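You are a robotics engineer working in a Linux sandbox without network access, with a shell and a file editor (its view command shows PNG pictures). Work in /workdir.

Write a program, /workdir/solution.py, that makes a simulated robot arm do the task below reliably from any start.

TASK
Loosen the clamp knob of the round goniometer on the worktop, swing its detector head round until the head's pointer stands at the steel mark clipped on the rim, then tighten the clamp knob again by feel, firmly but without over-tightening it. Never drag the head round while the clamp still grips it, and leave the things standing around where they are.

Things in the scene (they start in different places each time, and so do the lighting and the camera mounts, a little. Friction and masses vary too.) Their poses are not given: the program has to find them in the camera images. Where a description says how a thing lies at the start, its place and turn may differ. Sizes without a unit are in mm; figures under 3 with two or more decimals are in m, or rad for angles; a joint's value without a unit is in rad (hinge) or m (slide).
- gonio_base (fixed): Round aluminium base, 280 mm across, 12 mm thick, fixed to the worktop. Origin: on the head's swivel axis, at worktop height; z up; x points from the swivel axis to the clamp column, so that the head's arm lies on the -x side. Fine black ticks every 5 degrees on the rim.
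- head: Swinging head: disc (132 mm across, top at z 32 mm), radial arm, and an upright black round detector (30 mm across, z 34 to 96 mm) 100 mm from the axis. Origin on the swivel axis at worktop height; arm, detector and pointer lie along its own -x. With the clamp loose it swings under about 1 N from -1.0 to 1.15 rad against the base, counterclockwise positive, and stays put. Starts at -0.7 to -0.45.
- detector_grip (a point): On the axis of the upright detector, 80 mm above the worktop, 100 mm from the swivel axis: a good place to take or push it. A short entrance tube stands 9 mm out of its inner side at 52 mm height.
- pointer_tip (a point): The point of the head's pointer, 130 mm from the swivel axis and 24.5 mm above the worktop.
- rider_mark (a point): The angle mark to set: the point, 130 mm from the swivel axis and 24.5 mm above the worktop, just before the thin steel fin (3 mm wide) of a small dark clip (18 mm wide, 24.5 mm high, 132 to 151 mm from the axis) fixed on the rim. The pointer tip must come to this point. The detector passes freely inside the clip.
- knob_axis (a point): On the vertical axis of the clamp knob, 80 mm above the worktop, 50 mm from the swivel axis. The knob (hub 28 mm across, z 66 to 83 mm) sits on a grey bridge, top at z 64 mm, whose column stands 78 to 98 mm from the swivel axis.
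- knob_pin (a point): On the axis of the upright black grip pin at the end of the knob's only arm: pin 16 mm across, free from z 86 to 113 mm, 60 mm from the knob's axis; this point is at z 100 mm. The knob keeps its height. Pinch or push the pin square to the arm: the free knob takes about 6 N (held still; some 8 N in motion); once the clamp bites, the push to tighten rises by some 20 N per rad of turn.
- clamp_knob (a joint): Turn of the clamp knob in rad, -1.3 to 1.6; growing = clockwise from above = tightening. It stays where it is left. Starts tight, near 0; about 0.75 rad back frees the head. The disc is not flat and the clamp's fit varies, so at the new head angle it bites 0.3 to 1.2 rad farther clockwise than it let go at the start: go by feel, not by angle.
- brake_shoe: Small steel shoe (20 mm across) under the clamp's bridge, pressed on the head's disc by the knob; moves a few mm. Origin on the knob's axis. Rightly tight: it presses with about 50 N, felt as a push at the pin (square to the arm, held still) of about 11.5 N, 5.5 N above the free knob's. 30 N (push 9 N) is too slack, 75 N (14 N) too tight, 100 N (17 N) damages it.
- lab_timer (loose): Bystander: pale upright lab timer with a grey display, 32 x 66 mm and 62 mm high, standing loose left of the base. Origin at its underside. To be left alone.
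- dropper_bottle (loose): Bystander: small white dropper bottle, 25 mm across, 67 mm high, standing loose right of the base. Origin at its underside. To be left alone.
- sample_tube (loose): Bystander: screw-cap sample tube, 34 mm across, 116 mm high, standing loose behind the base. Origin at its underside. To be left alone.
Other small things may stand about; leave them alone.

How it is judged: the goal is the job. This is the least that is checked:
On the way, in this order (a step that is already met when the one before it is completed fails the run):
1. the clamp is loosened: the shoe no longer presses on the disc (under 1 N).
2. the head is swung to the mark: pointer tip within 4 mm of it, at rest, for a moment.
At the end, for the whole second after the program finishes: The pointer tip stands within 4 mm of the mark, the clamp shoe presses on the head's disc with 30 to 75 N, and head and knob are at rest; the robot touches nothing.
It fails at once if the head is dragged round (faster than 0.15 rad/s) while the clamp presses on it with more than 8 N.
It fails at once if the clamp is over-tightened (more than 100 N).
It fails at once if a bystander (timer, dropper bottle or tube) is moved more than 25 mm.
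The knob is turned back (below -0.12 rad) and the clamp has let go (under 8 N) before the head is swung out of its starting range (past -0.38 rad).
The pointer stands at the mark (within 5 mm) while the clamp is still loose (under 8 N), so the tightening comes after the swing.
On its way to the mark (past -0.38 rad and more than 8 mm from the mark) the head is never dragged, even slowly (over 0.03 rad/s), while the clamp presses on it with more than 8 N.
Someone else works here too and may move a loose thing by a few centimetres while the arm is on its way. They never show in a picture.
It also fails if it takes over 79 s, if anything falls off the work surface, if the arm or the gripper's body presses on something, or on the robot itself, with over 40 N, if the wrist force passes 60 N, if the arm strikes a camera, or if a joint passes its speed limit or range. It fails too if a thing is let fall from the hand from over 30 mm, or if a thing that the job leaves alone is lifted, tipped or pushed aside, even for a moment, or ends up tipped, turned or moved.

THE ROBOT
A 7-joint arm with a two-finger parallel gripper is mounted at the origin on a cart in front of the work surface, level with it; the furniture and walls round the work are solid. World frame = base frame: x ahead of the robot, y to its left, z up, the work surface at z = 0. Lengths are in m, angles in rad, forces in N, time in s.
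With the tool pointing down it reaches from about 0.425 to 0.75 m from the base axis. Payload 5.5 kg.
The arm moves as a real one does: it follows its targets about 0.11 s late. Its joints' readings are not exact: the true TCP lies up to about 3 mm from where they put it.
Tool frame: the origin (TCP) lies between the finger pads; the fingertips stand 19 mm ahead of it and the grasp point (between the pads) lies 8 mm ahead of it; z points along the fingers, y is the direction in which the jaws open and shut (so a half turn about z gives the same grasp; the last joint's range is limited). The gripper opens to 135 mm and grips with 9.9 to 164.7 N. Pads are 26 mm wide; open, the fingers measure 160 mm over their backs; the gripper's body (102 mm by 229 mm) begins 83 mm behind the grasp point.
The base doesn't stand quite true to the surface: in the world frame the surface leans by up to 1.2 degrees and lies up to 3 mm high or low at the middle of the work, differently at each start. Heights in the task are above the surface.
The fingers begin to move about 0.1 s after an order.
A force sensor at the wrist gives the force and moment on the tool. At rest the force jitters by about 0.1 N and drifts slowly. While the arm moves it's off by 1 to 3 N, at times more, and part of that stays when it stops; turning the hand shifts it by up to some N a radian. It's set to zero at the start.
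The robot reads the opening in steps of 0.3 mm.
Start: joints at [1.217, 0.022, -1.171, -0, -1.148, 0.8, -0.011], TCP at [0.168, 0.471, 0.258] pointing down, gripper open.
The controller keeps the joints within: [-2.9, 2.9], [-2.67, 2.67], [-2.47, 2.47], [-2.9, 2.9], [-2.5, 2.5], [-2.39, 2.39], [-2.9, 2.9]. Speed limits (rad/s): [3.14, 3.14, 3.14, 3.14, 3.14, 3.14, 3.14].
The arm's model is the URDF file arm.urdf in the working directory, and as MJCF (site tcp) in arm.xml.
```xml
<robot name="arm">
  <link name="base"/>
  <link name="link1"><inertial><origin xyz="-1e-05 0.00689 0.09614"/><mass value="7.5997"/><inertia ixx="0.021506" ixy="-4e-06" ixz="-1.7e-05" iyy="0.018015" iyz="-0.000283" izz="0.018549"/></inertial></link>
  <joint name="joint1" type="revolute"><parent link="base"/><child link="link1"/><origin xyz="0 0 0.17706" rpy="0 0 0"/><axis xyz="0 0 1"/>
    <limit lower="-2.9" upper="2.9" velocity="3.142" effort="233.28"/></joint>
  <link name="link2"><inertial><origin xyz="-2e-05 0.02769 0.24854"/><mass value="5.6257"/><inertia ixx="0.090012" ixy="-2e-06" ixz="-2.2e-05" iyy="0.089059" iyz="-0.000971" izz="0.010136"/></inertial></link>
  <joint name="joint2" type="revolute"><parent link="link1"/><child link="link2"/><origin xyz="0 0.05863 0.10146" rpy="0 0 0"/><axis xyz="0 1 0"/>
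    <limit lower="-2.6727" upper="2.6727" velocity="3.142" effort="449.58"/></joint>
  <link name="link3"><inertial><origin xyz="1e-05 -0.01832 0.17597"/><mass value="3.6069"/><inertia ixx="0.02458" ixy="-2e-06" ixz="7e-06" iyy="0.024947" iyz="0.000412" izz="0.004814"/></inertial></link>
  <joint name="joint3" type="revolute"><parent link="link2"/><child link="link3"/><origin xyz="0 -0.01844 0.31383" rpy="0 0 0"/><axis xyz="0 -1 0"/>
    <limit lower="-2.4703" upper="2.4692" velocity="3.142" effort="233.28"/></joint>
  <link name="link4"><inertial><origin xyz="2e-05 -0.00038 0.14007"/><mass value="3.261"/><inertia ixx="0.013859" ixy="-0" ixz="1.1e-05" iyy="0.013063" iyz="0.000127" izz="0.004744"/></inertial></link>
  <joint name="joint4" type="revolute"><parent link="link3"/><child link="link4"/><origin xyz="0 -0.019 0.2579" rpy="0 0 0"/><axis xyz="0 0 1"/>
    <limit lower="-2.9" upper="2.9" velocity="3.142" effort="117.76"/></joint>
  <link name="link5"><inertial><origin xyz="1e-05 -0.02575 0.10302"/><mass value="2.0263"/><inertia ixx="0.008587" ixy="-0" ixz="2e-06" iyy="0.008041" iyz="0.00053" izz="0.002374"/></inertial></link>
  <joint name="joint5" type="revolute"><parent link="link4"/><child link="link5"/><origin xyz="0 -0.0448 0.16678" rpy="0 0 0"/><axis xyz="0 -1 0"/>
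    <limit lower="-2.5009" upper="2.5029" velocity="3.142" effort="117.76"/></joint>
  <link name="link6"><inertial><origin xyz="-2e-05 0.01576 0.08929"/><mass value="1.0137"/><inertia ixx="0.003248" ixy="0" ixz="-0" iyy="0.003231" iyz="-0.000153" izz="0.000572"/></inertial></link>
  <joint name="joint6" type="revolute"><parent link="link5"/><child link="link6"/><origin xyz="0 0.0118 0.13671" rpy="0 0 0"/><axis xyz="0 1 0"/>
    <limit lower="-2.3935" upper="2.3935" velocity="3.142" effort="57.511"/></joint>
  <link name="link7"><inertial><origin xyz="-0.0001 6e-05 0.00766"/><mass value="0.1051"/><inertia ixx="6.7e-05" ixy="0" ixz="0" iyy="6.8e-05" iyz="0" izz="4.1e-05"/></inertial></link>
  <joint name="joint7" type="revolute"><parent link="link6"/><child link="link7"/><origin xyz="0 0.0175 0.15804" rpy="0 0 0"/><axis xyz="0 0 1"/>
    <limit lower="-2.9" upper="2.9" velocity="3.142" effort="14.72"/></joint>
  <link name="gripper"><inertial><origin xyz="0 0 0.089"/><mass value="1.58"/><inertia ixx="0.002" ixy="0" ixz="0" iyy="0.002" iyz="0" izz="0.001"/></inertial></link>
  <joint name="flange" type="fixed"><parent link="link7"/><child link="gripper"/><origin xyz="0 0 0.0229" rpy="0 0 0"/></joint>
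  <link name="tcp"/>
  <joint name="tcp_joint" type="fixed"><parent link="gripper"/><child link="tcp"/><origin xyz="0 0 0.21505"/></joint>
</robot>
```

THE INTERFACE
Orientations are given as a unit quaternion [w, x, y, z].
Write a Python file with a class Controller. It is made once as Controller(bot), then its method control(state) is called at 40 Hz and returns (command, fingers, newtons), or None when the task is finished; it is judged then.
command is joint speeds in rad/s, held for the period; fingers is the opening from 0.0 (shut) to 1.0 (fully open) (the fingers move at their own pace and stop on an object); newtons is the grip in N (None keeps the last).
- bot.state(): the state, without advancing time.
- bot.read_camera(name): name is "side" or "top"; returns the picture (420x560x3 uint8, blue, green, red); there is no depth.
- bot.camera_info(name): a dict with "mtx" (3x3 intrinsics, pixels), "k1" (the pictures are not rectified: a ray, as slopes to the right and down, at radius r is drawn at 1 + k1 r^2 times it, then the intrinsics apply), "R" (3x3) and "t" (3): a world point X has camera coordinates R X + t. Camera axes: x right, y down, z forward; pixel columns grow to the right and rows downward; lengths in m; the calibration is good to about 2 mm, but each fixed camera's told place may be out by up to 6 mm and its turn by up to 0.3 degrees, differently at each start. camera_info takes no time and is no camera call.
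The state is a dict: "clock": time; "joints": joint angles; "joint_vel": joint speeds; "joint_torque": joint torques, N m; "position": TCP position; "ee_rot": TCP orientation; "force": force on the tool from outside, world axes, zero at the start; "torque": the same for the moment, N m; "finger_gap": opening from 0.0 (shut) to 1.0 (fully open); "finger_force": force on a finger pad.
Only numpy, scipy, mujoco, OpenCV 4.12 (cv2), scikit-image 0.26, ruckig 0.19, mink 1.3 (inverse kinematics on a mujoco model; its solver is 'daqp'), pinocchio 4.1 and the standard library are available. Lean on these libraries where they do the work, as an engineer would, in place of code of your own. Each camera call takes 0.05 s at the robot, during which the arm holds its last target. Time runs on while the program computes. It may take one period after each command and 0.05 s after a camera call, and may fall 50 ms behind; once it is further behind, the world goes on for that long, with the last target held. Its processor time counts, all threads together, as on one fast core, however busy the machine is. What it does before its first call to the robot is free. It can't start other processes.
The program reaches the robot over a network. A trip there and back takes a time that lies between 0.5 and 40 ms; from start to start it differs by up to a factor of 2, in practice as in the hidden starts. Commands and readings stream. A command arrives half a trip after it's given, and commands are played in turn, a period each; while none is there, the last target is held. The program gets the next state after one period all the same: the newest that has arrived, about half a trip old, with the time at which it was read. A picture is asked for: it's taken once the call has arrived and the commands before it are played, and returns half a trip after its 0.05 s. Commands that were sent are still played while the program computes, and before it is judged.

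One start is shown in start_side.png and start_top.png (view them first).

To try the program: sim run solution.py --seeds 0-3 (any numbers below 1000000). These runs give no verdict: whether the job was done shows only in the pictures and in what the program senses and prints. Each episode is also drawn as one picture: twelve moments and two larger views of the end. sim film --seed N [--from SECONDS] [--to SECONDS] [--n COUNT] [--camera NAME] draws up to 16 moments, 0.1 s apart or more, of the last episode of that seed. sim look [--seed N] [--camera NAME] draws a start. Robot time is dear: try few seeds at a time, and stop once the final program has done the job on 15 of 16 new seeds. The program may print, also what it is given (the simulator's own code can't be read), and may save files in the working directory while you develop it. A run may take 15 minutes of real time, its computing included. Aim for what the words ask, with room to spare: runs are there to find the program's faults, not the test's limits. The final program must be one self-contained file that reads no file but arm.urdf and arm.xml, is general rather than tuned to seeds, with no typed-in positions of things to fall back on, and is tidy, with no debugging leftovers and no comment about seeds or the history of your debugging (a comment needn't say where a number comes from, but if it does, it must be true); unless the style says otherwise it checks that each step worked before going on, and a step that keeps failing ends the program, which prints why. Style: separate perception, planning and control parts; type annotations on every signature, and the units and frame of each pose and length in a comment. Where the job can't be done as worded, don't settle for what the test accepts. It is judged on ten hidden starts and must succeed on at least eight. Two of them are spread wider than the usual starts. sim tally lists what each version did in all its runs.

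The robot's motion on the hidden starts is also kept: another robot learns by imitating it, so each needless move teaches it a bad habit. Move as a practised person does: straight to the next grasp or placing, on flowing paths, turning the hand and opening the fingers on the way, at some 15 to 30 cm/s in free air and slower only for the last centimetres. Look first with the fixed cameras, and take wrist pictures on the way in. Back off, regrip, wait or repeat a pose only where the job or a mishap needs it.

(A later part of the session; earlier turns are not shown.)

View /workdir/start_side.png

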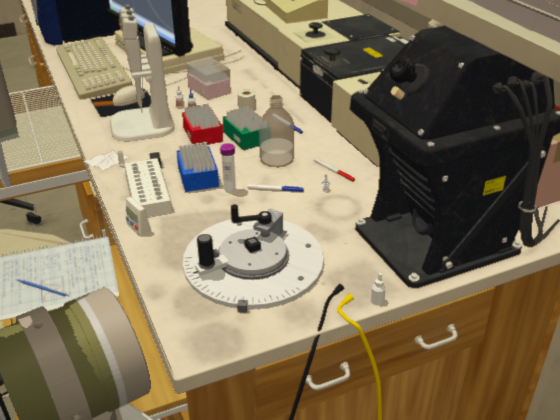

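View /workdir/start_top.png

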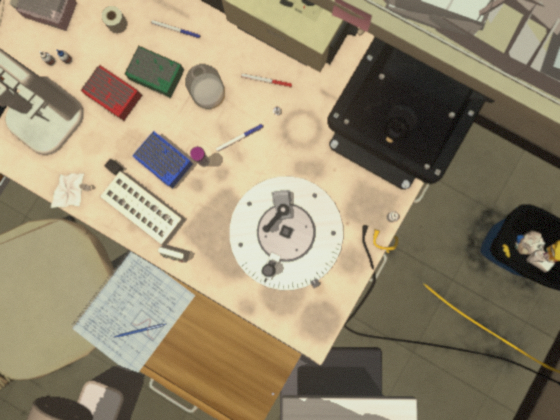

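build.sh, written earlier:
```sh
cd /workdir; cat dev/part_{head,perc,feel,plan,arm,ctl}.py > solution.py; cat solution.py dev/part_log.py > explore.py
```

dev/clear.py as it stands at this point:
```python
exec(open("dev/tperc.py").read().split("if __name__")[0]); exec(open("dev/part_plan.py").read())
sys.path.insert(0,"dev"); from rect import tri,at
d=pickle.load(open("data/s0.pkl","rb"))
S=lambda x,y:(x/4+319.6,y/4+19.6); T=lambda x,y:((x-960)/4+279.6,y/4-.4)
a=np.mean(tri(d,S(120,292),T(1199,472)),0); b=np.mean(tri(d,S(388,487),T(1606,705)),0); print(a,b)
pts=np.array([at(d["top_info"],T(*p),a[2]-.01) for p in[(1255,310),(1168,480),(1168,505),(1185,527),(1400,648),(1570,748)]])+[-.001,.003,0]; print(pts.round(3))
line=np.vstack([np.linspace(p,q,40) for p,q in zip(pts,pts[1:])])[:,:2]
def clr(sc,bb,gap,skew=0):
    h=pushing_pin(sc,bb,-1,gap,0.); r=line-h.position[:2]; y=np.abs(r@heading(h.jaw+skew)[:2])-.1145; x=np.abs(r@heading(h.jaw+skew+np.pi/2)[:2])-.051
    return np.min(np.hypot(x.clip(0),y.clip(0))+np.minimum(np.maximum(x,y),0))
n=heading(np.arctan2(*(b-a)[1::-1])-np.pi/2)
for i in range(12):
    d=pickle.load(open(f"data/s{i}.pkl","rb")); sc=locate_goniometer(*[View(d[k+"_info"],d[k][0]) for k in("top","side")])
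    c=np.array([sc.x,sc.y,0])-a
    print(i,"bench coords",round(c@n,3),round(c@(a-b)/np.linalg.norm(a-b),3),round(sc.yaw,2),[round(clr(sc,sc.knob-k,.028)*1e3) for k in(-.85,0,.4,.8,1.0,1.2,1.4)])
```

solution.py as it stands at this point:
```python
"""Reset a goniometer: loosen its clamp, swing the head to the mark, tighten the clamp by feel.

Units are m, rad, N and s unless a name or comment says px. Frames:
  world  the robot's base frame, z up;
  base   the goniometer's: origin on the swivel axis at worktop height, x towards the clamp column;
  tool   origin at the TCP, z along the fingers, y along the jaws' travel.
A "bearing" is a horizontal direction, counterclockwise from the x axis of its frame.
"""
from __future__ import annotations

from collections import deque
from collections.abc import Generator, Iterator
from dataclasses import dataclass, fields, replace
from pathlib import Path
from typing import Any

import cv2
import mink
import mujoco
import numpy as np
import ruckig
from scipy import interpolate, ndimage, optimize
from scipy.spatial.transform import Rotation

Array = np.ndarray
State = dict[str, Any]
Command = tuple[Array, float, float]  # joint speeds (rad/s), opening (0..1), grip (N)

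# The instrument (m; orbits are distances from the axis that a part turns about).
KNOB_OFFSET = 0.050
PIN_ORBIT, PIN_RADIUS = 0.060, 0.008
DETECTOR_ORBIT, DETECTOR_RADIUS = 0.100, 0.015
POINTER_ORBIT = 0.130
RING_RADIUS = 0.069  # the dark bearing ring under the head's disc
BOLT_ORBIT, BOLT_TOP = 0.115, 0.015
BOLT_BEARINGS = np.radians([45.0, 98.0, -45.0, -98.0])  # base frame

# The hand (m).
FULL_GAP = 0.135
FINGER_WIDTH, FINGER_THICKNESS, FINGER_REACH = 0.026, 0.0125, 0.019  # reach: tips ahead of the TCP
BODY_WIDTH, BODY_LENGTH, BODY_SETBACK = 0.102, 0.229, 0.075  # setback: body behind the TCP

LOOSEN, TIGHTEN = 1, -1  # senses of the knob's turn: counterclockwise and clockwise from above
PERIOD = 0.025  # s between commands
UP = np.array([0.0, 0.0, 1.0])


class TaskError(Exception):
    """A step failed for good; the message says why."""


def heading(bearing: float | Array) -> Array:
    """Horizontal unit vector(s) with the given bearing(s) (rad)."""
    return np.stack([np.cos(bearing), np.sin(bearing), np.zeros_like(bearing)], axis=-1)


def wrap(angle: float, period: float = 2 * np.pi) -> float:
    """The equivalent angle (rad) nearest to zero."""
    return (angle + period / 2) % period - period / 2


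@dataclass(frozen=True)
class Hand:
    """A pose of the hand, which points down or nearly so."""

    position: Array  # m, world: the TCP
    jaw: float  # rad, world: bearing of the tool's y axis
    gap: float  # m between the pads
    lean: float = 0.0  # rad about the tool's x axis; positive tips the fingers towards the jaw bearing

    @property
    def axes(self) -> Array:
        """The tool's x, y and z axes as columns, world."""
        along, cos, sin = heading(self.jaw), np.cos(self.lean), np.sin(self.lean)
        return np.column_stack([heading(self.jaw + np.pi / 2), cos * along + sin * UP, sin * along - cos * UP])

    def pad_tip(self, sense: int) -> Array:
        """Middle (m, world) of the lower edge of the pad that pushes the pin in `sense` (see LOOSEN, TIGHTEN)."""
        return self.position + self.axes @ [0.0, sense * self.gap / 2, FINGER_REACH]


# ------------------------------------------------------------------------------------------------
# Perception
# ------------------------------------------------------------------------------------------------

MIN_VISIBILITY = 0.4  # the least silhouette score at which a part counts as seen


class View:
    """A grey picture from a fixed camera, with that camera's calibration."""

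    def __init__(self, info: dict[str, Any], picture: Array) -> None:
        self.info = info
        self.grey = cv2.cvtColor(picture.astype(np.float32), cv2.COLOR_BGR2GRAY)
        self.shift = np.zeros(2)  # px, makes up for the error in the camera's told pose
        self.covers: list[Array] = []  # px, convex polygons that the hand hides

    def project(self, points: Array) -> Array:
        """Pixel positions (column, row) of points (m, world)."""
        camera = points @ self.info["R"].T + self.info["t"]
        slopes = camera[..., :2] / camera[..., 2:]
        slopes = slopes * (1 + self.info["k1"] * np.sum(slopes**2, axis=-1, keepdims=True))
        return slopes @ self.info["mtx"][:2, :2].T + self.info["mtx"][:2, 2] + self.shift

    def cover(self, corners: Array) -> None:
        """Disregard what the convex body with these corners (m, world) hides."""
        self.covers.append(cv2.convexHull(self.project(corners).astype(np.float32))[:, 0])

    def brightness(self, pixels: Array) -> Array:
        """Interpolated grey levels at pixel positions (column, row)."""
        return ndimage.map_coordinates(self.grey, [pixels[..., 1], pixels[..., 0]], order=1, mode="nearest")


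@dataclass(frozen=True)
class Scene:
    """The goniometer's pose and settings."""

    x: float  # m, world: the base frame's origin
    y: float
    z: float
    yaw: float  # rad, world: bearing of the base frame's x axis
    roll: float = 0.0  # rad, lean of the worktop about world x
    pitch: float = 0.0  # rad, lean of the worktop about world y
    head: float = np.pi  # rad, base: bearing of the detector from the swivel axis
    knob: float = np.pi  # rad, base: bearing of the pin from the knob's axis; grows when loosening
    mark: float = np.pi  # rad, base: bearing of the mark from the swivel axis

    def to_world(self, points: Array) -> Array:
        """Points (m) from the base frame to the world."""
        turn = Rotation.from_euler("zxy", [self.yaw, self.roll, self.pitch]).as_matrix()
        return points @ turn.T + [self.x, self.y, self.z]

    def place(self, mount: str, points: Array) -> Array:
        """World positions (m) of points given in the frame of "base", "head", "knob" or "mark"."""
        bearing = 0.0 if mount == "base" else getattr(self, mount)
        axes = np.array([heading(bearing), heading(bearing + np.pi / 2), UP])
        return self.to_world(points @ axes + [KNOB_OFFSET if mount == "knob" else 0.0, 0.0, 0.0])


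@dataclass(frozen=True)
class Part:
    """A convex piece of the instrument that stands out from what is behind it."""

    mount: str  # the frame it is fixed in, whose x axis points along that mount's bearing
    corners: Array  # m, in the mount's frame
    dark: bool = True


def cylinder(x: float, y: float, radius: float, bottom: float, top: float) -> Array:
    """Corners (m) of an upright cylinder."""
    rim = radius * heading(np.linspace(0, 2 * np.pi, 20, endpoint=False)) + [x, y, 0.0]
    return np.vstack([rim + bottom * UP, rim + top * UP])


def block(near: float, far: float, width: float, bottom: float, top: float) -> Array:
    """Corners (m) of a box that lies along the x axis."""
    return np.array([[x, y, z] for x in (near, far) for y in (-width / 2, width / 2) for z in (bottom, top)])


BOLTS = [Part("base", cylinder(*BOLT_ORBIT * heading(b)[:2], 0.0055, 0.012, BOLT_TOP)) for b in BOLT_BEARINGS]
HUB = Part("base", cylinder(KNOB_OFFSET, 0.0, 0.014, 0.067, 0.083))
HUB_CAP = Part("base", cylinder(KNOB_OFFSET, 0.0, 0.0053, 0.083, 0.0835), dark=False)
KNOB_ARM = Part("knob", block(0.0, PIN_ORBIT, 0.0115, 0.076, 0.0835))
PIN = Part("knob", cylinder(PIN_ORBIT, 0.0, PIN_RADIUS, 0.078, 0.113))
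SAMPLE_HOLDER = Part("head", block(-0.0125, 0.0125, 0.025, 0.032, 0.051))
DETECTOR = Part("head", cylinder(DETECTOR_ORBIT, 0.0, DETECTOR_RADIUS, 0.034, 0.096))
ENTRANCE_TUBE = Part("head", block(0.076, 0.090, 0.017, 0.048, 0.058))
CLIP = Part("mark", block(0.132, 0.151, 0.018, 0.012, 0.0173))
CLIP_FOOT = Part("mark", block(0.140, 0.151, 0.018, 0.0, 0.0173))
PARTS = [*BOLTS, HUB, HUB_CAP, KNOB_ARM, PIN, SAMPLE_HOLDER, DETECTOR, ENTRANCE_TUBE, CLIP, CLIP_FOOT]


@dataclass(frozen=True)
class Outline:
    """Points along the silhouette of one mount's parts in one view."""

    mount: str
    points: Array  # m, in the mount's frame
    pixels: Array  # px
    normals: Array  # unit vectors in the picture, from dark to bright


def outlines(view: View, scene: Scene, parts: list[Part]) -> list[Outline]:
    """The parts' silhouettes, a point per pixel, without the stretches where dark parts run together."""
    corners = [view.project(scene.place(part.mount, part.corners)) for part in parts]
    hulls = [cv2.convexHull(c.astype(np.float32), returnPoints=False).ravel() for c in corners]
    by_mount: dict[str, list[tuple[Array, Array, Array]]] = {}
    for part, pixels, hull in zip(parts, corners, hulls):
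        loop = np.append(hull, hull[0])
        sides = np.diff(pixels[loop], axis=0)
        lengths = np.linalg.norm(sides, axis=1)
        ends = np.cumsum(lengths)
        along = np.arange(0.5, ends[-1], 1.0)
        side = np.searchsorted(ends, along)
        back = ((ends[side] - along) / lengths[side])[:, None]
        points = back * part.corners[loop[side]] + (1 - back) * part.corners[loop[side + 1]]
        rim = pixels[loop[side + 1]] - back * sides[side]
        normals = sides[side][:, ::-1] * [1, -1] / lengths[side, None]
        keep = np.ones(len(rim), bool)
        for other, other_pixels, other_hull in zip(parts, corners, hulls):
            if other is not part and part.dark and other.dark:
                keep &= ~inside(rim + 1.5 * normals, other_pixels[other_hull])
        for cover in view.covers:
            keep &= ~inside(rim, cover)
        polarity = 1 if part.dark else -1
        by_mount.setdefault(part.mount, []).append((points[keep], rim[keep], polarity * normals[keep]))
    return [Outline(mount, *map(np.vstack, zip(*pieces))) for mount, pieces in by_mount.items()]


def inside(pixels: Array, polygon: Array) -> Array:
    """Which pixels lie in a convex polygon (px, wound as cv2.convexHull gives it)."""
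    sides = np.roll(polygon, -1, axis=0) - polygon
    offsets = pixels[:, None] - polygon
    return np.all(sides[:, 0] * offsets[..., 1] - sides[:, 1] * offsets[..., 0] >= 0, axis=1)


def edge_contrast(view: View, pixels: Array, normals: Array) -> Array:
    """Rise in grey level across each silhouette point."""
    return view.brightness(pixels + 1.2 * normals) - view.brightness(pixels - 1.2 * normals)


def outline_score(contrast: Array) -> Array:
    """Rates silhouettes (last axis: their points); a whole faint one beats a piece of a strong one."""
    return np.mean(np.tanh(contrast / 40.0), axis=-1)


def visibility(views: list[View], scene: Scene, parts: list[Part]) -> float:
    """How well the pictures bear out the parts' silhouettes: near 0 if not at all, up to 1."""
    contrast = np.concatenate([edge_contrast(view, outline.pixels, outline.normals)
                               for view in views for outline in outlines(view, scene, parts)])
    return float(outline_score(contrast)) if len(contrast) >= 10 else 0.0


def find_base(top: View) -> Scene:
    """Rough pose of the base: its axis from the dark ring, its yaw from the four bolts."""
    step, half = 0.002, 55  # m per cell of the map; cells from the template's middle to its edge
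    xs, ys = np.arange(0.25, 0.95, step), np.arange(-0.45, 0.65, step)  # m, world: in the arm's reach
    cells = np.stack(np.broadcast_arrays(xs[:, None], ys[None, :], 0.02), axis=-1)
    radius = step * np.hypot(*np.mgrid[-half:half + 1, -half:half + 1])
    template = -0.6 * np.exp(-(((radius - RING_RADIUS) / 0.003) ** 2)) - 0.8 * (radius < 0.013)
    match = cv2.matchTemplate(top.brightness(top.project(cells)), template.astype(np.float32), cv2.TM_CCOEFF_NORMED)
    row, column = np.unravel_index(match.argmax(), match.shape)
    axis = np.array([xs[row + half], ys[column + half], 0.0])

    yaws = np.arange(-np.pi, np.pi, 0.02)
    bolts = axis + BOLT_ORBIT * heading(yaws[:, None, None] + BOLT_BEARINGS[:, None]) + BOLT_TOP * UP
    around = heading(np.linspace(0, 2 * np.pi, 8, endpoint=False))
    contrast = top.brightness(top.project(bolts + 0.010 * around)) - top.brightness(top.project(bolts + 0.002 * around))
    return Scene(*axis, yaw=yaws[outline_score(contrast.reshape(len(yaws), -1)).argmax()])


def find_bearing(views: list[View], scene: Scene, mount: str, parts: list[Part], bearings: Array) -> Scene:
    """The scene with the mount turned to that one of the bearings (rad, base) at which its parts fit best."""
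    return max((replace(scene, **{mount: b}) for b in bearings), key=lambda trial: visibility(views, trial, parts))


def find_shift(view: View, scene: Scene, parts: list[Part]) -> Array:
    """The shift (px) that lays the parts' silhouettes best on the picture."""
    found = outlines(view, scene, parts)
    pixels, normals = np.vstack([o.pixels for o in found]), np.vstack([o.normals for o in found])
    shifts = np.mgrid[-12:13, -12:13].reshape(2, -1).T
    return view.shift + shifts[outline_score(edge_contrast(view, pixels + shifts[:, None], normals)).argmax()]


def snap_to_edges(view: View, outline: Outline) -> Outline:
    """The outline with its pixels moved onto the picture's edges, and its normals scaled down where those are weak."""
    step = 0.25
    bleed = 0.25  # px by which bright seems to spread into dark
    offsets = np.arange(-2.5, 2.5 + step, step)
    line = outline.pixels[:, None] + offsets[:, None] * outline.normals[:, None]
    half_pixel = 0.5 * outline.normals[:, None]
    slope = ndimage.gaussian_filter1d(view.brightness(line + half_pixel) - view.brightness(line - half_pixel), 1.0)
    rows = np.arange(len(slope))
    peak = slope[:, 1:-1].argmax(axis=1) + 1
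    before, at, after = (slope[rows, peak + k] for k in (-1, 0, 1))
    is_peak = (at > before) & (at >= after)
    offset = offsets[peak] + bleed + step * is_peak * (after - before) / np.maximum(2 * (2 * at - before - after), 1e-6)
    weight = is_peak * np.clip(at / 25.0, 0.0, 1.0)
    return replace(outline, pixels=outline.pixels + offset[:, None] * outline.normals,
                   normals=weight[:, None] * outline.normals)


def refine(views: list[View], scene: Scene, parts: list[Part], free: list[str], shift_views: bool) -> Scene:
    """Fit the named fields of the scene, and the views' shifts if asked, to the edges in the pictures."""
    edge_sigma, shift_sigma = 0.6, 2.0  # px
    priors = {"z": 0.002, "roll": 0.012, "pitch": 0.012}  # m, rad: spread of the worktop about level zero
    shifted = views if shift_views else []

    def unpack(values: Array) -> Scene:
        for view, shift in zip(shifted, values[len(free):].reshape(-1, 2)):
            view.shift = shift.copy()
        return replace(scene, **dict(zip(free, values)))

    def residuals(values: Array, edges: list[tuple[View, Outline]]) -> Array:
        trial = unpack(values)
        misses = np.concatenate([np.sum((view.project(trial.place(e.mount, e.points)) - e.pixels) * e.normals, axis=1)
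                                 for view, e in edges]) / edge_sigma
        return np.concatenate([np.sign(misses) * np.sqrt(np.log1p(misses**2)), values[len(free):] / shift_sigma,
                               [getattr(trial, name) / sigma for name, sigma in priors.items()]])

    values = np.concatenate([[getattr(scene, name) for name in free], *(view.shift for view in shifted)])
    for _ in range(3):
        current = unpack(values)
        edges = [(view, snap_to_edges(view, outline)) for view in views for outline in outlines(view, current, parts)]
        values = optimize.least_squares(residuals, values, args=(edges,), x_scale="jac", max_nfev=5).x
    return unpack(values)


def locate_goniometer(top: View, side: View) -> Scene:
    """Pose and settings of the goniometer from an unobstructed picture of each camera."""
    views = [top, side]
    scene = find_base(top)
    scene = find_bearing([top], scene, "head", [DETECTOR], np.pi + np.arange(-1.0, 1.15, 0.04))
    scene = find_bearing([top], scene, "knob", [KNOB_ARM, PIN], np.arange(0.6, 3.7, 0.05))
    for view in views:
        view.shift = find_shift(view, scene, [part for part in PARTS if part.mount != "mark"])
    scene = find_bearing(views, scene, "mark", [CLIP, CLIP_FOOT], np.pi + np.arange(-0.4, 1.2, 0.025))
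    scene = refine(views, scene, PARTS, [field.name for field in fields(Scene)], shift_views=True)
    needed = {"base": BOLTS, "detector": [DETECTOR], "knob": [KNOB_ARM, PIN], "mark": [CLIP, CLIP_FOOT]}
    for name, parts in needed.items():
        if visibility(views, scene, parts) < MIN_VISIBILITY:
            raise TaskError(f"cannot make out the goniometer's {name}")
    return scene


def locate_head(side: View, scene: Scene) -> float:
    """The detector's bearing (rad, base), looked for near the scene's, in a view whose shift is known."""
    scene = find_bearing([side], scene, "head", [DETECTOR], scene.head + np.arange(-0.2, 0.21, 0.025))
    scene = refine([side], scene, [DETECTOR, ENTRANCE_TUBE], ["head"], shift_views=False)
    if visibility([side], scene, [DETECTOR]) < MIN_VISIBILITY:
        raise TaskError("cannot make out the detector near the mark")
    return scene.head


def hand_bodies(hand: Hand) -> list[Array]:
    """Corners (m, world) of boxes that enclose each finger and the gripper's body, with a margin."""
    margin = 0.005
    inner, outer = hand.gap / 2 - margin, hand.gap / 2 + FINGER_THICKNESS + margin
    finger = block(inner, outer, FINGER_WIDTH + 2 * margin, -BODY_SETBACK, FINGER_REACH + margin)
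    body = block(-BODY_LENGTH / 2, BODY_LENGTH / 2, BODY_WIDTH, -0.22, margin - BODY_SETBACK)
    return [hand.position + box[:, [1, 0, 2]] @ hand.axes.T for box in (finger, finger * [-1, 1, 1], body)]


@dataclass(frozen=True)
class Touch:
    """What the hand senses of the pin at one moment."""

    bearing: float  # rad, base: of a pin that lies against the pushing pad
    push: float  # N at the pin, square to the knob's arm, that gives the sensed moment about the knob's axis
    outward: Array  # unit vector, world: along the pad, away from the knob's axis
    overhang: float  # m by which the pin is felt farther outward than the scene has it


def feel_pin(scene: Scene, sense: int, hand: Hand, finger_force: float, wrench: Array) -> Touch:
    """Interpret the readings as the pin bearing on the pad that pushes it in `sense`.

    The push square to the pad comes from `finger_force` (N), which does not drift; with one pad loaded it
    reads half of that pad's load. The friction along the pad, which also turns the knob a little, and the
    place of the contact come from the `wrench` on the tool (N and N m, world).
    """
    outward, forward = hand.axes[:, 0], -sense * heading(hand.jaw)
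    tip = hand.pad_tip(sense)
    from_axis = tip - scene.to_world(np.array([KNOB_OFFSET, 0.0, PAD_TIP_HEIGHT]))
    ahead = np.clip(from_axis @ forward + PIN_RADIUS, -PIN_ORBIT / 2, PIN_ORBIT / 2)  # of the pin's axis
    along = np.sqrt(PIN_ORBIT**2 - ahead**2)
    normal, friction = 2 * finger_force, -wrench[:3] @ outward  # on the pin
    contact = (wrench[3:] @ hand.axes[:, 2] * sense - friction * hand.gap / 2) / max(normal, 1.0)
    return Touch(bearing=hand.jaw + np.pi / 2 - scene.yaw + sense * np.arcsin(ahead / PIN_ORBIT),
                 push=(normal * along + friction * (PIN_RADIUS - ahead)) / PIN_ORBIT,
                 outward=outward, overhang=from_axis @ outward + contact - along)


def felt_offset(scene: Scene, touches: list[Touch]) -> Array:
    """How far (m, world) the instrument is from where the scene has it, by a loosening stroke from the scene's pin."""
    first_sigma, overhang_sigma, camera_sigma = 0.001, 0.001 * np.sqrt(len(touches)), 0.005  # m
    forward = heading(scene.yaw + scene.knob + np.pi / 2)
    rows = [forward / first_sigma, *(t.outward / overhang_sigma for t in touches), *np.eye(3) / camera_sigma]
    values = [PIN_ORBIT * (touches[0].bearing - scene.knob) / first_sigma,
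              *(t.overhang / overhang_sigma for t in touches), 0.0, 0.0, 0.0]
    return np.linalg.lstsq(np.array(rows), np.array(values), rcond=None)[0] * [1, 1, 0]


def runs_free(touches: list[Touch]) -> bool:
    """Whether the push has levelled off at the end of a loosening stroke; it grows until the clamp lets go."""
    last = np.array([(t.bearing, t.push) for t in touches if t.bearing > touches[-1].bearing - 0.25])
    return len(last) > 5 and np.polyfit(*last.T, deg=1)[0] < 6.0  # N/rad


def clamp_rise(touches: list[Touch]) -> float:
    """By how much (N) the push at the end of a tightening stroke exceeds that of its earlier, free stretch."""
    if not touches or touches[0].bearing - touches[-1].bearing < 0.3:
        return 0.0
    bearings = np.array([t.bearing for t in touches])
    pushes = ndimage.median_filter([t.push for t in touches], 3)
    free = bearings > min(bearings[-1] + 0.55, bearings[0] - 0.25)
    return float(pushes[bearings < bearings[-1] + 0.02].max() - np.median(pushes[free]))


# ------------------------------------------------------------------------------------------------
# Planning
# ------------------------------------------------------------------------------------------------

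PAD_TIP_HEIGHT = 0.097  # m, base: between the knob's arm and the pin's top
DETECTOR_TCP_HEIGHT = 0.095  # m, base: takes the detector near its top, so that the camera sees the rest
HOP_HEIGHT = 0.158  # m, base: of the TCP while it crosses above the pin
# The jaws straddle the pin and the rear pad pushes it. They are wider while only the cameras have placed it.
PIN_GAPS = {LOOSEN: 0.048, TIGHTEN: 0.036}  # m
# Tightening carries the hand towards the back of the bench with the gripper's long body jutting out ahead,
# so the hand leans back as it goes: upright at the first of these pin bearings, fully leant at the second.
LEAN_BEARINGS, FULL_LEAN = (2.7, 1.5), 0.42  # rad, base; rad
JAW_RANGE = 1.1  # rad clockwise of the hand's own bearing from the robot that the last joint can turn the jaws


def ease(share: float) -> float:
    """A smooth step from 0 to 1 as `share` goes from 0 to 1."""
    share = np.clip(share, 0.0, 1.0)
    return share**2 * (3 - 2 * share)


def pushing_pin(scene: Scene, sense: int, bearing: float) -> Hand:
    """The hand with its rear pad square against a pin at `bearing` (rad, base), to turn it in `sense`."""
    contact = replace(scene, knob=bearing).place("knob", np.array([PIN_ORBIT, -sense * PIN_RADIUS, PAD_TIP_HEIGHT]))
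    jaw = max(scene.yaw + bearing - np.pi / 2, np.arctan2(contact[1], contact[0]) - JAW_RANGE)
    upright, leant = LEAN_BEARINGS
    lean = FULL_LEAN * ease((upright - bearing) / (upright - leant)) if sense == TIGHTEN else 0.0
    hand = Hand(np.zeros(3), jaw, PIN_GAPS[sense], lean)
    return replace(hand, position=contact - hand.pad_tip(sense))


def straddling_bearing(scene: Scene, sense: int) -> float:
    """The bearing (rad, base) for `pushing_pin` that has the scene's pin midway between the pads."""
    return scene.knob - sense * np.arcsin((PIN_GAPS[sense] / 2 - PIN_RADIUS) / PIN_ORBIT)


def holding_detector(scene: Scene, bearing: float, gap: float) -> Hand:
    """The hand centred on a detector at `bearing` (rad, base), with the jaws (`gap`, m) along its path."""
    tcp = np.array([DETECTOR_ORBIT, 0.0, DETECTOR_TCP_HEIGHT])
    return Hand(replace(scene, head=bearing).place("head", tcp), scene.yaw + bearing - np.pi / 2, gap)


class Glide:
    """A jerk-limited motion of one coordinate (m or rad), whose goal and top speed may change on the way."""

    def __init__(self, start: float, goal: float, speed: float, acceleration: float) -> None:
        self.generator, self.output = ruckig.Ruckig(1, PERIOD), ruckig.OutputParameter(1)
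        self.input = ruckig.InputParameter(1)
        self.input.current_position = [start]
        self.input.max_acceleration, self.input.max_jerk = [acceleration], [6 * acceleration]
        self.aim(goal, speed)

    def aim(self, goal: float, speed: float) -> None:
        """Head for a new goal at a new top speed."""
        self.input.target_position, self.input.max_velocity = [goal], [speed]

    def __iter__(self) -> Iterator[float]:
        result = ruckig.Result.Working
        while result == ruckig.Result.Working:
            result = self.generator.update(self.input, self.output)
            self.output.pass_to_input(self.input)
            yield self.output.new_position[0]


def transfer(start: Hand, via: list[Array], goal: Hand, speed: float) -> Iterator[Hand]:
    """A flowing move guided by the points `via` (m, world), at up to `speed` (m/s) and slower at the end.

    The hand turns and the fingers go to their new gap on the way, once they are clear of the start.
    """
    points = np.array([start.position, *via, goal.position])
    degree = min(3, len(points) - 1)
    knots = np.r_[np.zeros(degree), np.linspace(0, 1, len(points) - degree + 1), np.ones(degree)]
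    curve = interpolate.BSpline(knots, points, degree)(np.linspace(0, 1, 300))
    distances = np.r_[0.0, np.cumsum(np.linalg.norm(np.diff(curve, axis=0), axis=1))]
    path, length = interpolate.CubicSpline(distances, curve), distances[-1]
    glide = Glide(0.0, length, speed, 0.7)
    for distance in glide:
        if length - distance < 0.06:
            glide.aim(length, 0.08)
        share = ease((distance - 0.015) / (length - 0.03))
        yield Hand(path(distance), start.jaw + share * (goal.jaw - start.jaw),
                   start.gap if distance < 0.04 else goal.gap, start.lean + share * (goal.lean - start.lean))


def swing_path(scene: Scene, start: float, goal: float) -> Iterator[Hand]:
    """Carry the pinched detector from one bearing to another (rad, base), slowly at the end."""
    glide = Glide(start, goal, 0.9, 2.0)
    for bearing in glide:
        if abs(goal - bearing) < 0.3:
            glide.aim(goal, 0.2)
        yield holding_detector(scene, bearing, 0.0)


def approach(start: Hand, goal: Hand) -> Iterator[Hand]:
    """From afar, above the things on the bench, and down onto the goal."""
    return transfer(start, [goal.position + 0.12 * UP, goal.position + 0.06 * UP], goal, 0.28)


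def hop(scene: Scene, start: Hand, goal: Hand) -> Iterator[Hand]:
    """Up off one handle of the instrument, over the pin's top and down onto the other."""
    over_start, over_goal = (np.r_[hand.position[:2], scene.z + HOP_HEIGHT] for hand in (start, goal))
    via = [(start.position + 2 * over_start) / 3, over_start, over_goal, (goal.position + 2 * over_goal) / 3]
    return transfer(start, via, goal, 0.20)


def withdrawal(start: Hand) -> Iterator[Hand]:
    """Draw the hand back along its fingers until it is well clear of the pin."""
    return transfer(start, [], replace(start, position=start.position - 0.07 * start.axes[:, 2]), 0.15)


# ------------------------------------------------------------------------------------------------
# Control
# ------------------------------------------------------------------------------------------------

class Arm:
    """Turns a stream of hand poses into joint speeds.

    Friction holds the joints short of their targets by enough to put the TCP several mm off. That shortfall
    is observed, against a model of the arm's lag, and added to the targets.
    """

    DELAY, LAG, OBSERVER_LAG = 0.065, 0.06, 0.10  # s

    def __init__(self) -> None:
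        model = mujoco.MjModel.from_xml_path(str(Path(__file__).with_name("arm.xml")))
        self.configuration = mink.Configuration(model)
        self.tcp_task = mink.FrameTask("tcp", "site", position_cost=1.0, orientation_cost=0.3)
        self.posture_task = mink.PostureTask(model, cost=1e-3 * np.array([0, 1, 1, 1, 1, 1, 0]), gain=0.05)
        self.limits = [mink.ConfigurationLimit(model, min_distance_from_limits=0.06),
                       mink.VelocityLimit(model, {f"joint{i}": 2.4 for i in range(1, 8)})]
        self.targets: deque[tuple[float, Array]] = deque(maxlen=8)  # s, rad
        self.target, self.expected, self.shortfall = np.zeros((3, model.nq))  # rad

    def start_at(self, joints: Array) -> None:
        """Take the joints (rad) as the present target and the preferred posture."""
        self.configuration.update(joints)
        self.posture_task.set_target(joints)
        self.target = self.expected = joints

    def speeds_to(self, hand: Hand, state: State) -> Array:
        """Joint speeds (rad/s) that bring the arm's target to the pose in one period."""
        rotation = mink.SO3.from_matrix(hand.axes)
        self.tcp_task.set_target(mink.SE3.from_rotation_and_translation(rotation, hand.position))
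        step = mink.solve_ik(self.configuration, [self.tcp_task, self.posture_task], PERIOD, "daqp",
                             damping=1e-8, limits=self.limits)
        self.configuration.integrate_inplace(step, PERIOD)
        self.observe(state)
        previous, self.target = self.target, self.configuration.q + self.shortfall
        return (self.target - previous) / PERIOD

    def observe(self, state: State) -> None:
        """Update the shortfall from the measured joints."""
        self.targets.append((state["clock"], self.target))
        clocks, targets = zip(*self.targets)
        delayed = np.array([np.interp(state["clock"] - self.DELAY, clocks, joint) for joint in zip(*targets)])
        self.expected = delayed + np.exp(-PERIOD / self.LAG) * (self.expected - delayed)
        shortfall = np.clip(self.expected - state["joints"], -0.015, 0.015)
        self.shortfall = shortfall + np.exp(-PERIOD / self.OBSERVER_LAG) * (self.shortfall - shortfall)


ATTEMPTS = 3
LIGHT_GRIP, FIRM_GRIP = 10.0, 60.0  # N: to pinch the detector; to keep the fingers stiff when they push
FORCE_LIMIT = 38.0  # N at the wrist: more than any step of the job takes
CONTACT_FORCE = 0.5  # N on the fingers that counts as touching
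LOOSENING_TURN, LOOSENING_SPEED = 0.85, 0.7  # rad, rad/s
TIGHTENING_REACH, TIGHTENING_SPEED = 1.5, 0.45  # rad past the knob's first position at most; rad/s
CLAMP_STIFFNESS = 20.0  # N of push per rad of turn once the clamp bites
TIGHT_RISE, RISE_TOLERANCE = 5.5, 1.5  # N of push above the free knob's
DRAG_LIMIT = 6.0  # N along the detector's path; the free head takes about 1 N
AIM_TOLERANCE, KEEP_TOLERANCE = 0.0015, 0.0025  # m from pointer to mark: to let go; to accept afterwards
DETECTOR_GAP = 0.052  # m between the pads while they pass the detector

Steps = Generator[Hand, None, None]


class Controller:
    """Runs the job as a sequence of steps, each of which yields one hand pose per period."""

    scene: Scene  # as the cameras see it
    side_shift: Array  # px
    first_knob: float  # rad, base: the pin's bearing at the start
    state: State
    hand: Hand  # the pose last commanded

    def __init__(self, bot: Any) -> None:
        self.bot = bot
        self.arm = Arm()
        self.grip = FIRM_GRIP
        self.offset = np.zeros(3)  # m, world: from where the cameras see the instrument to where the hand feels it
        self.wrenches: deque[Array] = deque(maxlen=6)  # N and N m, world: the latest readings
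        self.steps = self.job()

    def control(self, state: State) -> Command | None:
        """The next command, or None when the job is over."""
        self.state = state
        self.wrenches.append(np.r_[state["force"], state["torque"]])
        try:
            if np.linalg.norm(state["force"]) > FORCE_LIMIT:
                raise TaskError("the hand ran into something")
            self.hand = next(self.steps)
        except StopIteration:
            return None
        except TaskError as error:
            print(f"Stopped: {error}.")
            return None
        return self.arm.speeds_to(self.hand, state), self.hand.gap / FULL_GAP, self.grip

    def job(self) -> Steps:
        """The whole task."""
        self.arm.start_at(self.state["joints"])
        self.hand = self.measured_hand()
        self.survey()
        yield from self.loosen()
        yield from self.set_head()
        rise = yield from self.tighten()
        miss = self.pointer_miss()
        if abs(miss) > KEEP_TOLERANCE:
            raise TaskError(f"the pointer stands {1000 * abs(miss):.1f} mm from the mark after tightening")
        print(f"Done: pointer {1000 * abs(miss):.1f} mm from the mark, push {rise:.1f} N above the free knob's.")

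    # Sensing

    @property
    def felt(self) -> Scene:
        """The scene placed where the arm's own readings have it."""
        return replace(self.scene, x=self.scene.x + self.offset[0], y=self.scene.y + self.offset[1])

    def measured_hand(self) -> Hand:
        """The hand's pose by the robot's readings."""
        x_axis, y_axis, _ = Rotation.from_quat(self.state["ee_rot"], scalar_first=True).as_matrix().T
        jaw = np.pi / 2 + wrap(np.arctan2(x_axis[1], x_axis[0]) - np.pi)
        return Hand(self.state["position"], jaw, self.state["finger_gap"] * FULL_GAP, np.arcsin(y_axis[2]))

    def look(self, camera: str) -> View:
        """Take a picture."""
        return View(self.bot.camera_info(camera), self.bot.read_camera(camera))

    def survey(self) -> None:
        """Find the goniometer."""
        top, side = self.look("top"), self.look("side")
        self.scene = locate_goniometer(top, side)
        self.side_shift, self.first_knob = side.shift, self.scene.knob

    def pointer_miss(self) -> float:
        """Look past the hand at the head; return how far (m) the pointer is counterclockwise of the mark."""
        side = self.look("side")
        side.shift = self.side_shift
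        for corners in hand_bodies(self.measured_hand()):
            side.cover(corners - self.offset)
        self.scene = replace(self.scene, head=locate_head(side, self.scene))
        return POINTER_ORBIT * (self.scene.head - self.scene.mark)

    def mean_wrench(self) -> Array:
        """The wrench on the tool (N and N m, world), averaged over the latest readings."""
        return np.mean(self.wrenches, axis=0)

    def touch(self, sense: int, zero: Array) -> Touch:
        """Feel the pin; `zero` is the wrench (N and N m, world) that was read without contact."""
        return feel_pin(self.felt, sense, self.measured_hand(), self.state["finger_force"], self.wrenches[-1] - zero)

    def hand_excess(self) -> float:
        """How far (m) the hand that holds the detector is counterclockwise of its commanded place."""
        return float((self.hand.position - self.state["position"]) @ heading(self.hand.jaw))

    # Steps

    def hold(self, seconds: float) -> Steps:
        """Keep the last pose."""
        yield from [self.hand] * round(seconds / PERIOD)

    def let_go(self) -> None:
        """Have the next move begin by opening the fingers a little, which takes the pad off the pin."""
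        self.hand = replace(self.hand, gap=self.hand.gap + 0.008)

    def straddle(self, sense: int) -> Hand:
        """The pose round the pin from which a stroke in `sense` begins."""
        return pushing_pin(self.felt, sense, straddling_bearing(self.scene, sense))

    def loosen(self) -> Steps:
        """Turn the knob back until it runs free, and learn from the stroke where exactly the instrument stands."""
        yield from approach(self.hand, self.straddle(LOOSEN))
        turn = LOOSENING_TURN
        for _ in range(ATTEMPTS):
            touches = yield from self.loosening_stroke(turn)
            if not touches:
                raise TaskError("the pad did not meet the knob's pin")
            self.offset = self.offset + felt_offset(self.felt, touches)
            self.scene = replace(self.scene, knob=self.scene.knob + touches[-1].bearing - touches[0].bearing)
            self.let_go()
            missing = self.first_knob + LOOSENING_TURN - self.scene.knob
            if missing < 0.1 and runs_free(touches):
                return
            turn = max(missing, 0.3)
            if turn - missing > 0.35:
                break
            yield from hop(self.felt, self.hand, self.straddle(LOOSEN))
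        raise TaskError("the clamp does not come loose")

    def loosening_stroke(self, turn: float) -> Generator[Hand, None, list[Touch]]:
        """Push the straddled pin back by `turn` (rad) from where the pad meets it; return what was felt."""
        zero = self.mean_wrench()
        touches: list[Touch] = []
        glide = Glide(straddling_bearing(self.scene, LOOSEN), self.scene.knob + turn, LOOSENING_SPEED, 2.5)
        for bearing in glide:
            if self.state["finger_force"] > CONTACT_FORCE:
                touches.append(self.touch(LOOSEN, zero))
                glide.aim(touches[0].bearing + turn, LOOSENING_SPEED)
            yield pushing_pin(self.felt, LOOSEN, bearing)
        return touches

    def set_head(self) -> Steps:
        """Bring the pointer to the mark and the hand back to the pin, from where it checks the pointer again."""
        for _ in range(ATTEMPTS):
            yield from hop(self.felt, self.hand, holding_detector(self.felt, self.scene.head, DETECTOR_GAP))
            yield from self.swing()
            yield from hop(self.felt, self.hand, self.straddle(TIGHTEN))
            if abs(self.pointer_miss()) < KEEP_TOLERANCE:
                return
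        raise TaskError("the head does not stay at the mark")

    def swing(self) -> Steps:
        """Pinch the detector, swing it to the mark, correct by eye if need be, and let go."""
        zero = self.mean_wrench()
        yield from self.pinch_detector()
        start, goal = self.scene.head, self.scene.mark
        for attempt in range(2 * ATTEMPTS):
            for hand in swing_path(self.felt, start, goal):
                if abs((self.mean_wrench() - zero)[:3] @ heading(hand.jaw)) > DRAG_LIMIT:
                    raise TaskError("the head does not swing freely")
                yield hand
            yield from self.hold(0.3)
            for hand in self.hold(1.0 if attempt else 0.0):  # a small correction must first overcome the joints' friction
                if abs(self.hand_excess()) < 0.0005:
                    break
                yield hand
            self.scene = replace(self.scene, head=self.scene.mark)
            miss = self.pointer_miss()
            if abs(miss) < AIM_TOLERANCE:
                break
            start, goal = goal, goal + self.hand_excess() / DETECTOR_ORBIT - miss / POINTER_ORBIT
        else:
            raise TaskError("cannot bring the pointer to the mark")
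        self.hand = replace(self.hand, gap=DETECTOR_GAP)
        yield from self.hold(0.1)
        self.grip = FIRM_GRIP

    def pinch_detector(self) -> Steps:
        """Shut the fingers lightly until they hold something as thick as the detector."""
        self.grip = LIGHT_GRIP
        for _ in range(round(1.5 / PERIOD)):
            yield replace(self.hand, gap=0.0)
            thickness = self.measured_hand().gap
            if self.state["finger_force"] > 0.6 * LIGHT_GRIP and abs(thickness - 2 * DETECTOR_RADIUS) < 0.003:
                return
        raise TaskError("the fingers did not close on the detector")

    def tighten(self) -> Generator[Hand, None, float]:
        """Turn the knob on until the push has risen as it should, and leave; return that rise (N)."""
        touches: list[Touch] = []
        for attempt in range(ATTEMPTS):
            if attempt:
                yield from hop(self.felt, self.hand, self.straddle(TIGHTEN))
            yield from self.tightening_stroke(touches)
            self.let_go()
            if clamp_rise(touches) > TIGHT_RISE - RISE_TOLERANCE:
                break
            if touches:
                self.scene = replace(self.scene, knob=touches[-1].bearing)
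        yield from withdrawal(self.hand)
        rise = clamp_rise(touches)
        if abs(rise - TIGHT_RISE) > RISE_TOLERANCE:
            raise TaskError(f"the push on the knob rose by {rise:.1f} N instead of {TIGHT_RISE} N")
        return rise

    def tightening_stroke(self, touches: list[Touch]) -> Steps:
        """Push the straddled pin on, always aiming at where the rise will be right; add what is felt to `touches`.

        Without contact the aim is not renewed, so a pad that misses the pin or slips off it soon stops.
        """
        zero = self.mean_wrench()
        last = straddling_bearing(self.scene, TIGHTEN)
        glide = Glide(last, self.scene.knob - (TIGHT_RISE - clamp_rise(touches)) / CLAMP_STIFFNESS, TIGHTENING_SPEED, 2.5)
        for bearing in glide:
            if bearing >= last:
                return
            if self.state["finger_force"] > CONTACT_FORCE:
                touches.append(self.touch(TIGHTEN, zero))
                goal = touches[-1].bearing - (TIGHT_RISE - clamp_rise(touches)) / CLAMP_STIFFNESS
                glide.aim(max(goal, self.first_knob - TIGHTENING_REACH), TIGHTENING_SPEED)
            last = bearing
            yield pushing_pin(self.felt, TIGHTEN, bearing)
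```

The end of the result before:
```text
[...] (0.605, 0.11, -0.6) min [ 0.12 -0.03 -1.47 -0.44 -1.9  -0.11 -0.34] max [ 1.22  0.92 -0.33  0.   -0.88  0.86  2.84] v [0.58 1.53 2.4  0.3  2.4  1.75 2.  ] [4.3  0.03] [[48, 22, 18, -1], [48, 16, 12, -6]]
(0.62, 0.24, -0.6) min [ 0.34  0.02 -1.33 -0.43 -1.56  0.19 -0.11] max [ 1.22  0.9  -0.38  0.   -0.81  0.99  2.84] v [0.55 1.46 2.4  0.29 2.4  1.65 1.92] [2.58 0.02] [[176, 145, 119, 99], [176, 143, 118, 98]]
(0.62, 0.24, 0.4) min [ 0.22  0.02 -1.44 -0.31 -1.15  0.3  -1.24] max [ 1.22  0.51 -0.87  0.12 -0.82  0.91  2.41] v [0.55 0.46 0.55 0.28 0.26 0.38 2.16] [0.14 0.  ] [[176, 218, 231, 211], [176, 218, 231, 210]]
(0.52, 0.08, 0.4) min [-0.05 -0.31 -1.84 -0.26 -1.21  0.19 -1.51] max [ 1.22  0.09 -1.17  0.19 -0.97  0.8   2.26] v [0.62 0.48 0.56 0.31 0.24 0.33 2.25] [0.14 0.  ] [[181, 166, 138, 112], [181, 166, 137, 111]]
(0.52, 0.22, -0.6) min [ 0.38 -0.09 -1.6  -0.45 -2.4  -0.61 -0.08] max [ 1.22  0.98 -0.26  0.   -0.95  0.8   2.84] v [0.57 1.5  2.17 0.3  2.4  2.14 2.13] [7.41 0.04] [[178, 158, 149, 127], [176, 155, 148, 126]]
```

```bash
cd /workdir; python3 - <<'E'
p=open("dev/part_plan.py").read()
a=p.index("    contact = replace(scene"); b=p.index("def straddling")
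p=p[:a]+'''    pin = replace(scene, knob=bearing).place("knob", np.array([PIN_ORBIT, 0.0, PAD_TIP_HEIGHT]))
    square, limit = scene.yaw + bearing - np.pi / 2, np.arctan2(pin[1], pin[0]) - JAW_RANGE
    jaw = np.logaddexp(20 * square, 20 * limit) / 20  # the larger of the two, with a rounded corner
    upright, leant = LEAN_BEARINGS
    lean = FULL_LEAN * ease((upright - bearing) / (upright - leant)) if sense == TIGHTEN else 0.0
    hand = Hand(np.zeros(3), jaw, PIN_GAPS[sense], lean)
    return replace(hand, position=pin + sense * PIN_RADIUS * heading(jaw) - hand.pad_tip(sense))


'''+p[b:]
p=p.replace("JAW_RANGE = 1.1","JAW_RANGE = 0.8").replace("TURN_RATE = 2.0  # rad/s, the fastest the hand turns\n","")
open("dev/part_plan.py","w").write(p)
p=open("dev/part_feel.py").read().replace("-PIN_ORBIT / 2, PIN_ORBIT / 2","-0.8 * PIN_ORBIT, 0.8 * PIN_ORBIT"); open("dev/part_feel.py","w").write(p)
E
for jr in 0.8 0.9 1.0; do for l in 0.42 0.33; do echo == $jr $l; bash dev/build.sh; sed -i "s/^JAW_RANGE = 0.8/JAW_RANGE = $jr/; s/(2.7, 1.5), 0.42/(2.7, 1.5), $l/" solution.py; python3 dev/kin.py | sed -n '1,4p;7p' | sed 's/min.*max/max/'; done; done
```

```text
== 0.8 0.42
(0.596, 0.129, -0.45) max [ 1.22  0.43 -0.97  0.01 -0.87  0.85  2.66] v [0.58 0.49 0.59 0.3  0.25 0.37 2.04] [0.14 0.  ] [[88, 58, 41, 21], [88, 54, 37, 15]]
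(0.546, 0.092, -0.32) max [ 1.22  0.26 -1.15  0.02 -0.93  0.8   2.69] v [0.6  0.43 0.52 0.31 0.21 0.34 2.13] [0.14 0.  ] [[93, 72, 65, 47], [92, 67, 62, 43]]
(0.605, 0.11, -0.6) max [ 1.22  0.46 -0.94  0.   -0.87  0.86  2.66] v [0.58 0.53 0.62 0.3  0.26 0.38 2.  ] [0.14 0.  ] [[48, 22, 16, -4], [48, 16, 10, -8]]
(0.62, 0.24, -0.6) max [ 1.22  0.62 -0.74  0.   -0.81  0.99  2.63] v [0.55 0.58 0.69 0.28 0.31 0.43 1.92] [0.15 0.  ] [[176, 145, 128, 108], [176, 143, 127, 107]]
(0.52, 0.22, -0.6) max [ 1.22  0.32 -1.07  0.   -0.93  0.8   2.69] v [0.57 0.55 0.62 0.29 0.25 0.36 2.13] [0.18 0.  ] [[178, 158, 145, 122], [176, 155, 144, 120]]
== 0.8 0.33
(0.596, 0.129, -0.45) max [ 1.22  0.43 -0.97  0.01 -0.87  0.85  2.57] v [0.58 0.49 0.59 0.22 0.25 0.37 2.04] [0.14 0.  ] [[88, 54, 33, 11], [88, 52, 26, 3]]
(0.546, 0.092, -0.32) max [ 1.22  0.26 -1.15  0.02 -0.93  0.8   2.59] v [0.6  0.43 0.52 0.22 0.21 0.34 2.13] [0.14 0.  ] [[92, 66, 56, 38], [91, 61, 50, 31]]
(0.605, 0.11, -0.6) max [ 1.22  0.46 -0.94  0.   -0.87  0.86  2.57] v [0.58 0.53 0.62 0.22 0.26 0.38 2.  ] [0.14 0.  ] [[48, 16, 6, -15], [48, 11, -2, -18]]
(0.62, 0.24, -0.6) max [ 1.22  0.62 -0.74  0.   -0.81  0.99  2.55] v [0.55 0.58 0.69 0.21 0.31 0.43 1.92] [0.15 0.  ] [[176, 143, 124, 105], [176, 141, 121, 102]]
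(0.52, 0.22, -0.6) max [ 1.22  0.32 -1.07  0.   -0.93  0.8   2.59] v [0.57 0.55 0.62 0.22 0.25 0.36 2.13] [0.18 0.  ] [[177, 152, 136, 112], [175, 149, 133, 109]]
== 0.9 0.42
(0.596, 0.129, -0.45) max [ 1.22  0.43 -0.97  0.01 -0.88  0.85  2.76] v [0.58 0.49 0.59 0.3  0.25 0.37 2.04] [0.14 0.  ] [[88, 58, 41, 24], [88, 54, 37, 18]]
(0.546, 0.092, -0.32) max [ 1.22  0.26 -1.15  0.02 -0.93  0.8   2.79] v [0.6  0.43 0.52 0.31 0.21 0.34 2.13] [0.14 0.  ] [[93, 72, 65, 46], [92, 67, 62, 42]]
(0.605, 0.11, -0.6) max [ 1.22  0.46 -0.94  0.   -0.87  0.86  2.76] v [0.58 0.53 0.62 0.3  0.26 0.38 2.  ] [0.14 0.  ] [[48, 22, 18, -2], [48, 16, 12, -7]]
(0.62, 0.24, -0.6) max [ 1.22  0.62 -0.74  0.   -0.81  0.99  2.73] v [0.55 0.58 0.69 0.29 0.31 0.43 1.92] [0.15 0.  ] [[176, 145, 123, 104], [176, 143, 122, 102]]
(0.52, 0.22, -0.6) max [ 1.22  0.32 -1.07  0.   -0.93  0.8   2.8 ] v [0.57 0.55 0.62 0.3  0.25 0.36 2.13] [0.18 0.  ] [[178, 158, 146, 122], [176, 155, 144, 121]]
== 0.9 0.33
(0.596, 0.129, -0.45) max [ 1.22  0.43 -0.97  0.01 -0.87  0.85  2.67] v [0.58 0.49 0.59 0.22 0.25 0.37 2.04] [0.14 0.  ] [[88, 54, 33, 14], [88, 52, 26, 6]]
(0.546, 0.092, -0.32) max [ 1.22  0.26 -1.15  0.02 -0.93  0.8   2.7 ] v [0.6  0.43 0.52 0.22 0.21 0.34 2.13] [0.14 0.  ] [[92, 66, 56, 37], [91, 61, 50, 30]]
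(0.605, 0.11, -0.6) max [ 1.22  0.46 -0.94  0.   -0.87  0.86  2.67] v [0.58 0.53 0.62 0.22 0.26 0.38 2.  ] [0.14 0.  ] [[48, 16, 7, -13], [48, 11, -1, -18]]
(0.62, 0.24, -0.6) max [ 1.22  0.62 -0.74  0.   -0.81  0.99  2.65] v [0.55 0.58 0.69 0.21 0.31 0.43 1.92] [0.15 0.  ] [[176, 143, 118, 99], [176, 141, 116, 96]]
(0.52, 0.22, -0.6) max [ 1.22  0.32 -1.07  0.   -0.93  0.8   2.7 ] v [0.57 0.55 0.62 0.22 0.25 0.36 2.13] [0.18 0.  ] [[177, 152, 136, 113], [175, 148, 133, 109]]
== 1.0 0.42
(0.596, 0.129, -0.45) max [ 1.22  0.52 -0.93  0.01 -0.88  0.85  2.84] v [0.58 0.89 1.45 0.3  2.4  1.79 2.04] [0.17 0.  ] [[88, 58, 41, 26], [88, 54, 37, 21]]
(0.546, 0.092, -0.32) max [ 1.22  0.56 -0.84  0.02 -0.94  0.8   2.84] v [0.6  1.12 1.5  0.31 2.4  2.07 2.13] [1.35 0.01] [[93, 72, 65, 44], [92, 67, 62, 41]]
(0.605, 0.11, -0.6) max [ 1.22  0.52 -0.94  0.   -0.88  0.86  2.84] v [0.58 0.9  1.45 0.3  2.4  1.8  2.  ] [0.16 0.  ] [[48, 22, 18, -1], [48, 16, 12, -7]]
(0.62, 0.24, -0.6) max [ 1.22  0.62 -0.74  0.   -0.81  0.99  2.83] v [0.55 0.58 0.69 0.29 0.31 0.43 1.92] [0.15 0.  ] [[176, 145, 121, 100], [176, 143, 119, 99]]
(0.52, 0.22, -0.6) max [ 1.22  0.62 -0.76  0.   -0.95  0.8   2.84] v [0.57 1.19 1.56 0.3  2.4  2.05 2.13] [1.64 0.01] [[178, 158, 147, 125], [176, 155, 146, 123]]
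== 1.0 0.33
(0.596, 0.129, -0.45) max [ 1.22  0.43 -0.97  0.01 -0.87  0.85  2.78] v [0.58 0.49 0.59 0.22 0.25 0.37 2.04] [0.14 0.  ] [[88, 54, 33, 17], [88, 52, 26, 9]]
(0.546, 0.092, -0.32) max [ 1.22  0.26 -1.15  0.02 -0.93  0.8   2.79] v [0.6  0.43 0.52 0.22 0.21 0.34 2.13] [0.14 0.  ] [[92, 66, 56, 35], [91, 61, 50, 28]]
(0.605, 0.11, -0.6) max [ 1.22  0.46 -0.94  0.   -0.86  0.86  2.78] v [0.58 0.53 0.62 0.22 0.26 0.38 2.  ] [0.14 0.  ] [[48, 16, 8, -12], [48, 11, 0, -17]]
(0.62, 0.24, -0.6) max [ 1.22  0.62 -0.74  0.   -0.8   0.99  2.75] v [0.55 0.58 0.69 0.22 0.31 0.43 1.92] [0.15 0.  ] [[176, 143, 115, 94], [176, 141, 112, 91]]
(0.52, 0.22, -0.6) max [ 1.22  0.32 -1.07  0.   -0.93  0.8   2.8 ] v [0.57 0.55 0.62 0.22 0.25 0.36 2.13] [0.18 0.  ] [[177, 152, 137, 114], [175, 148, 134, 111]]
```

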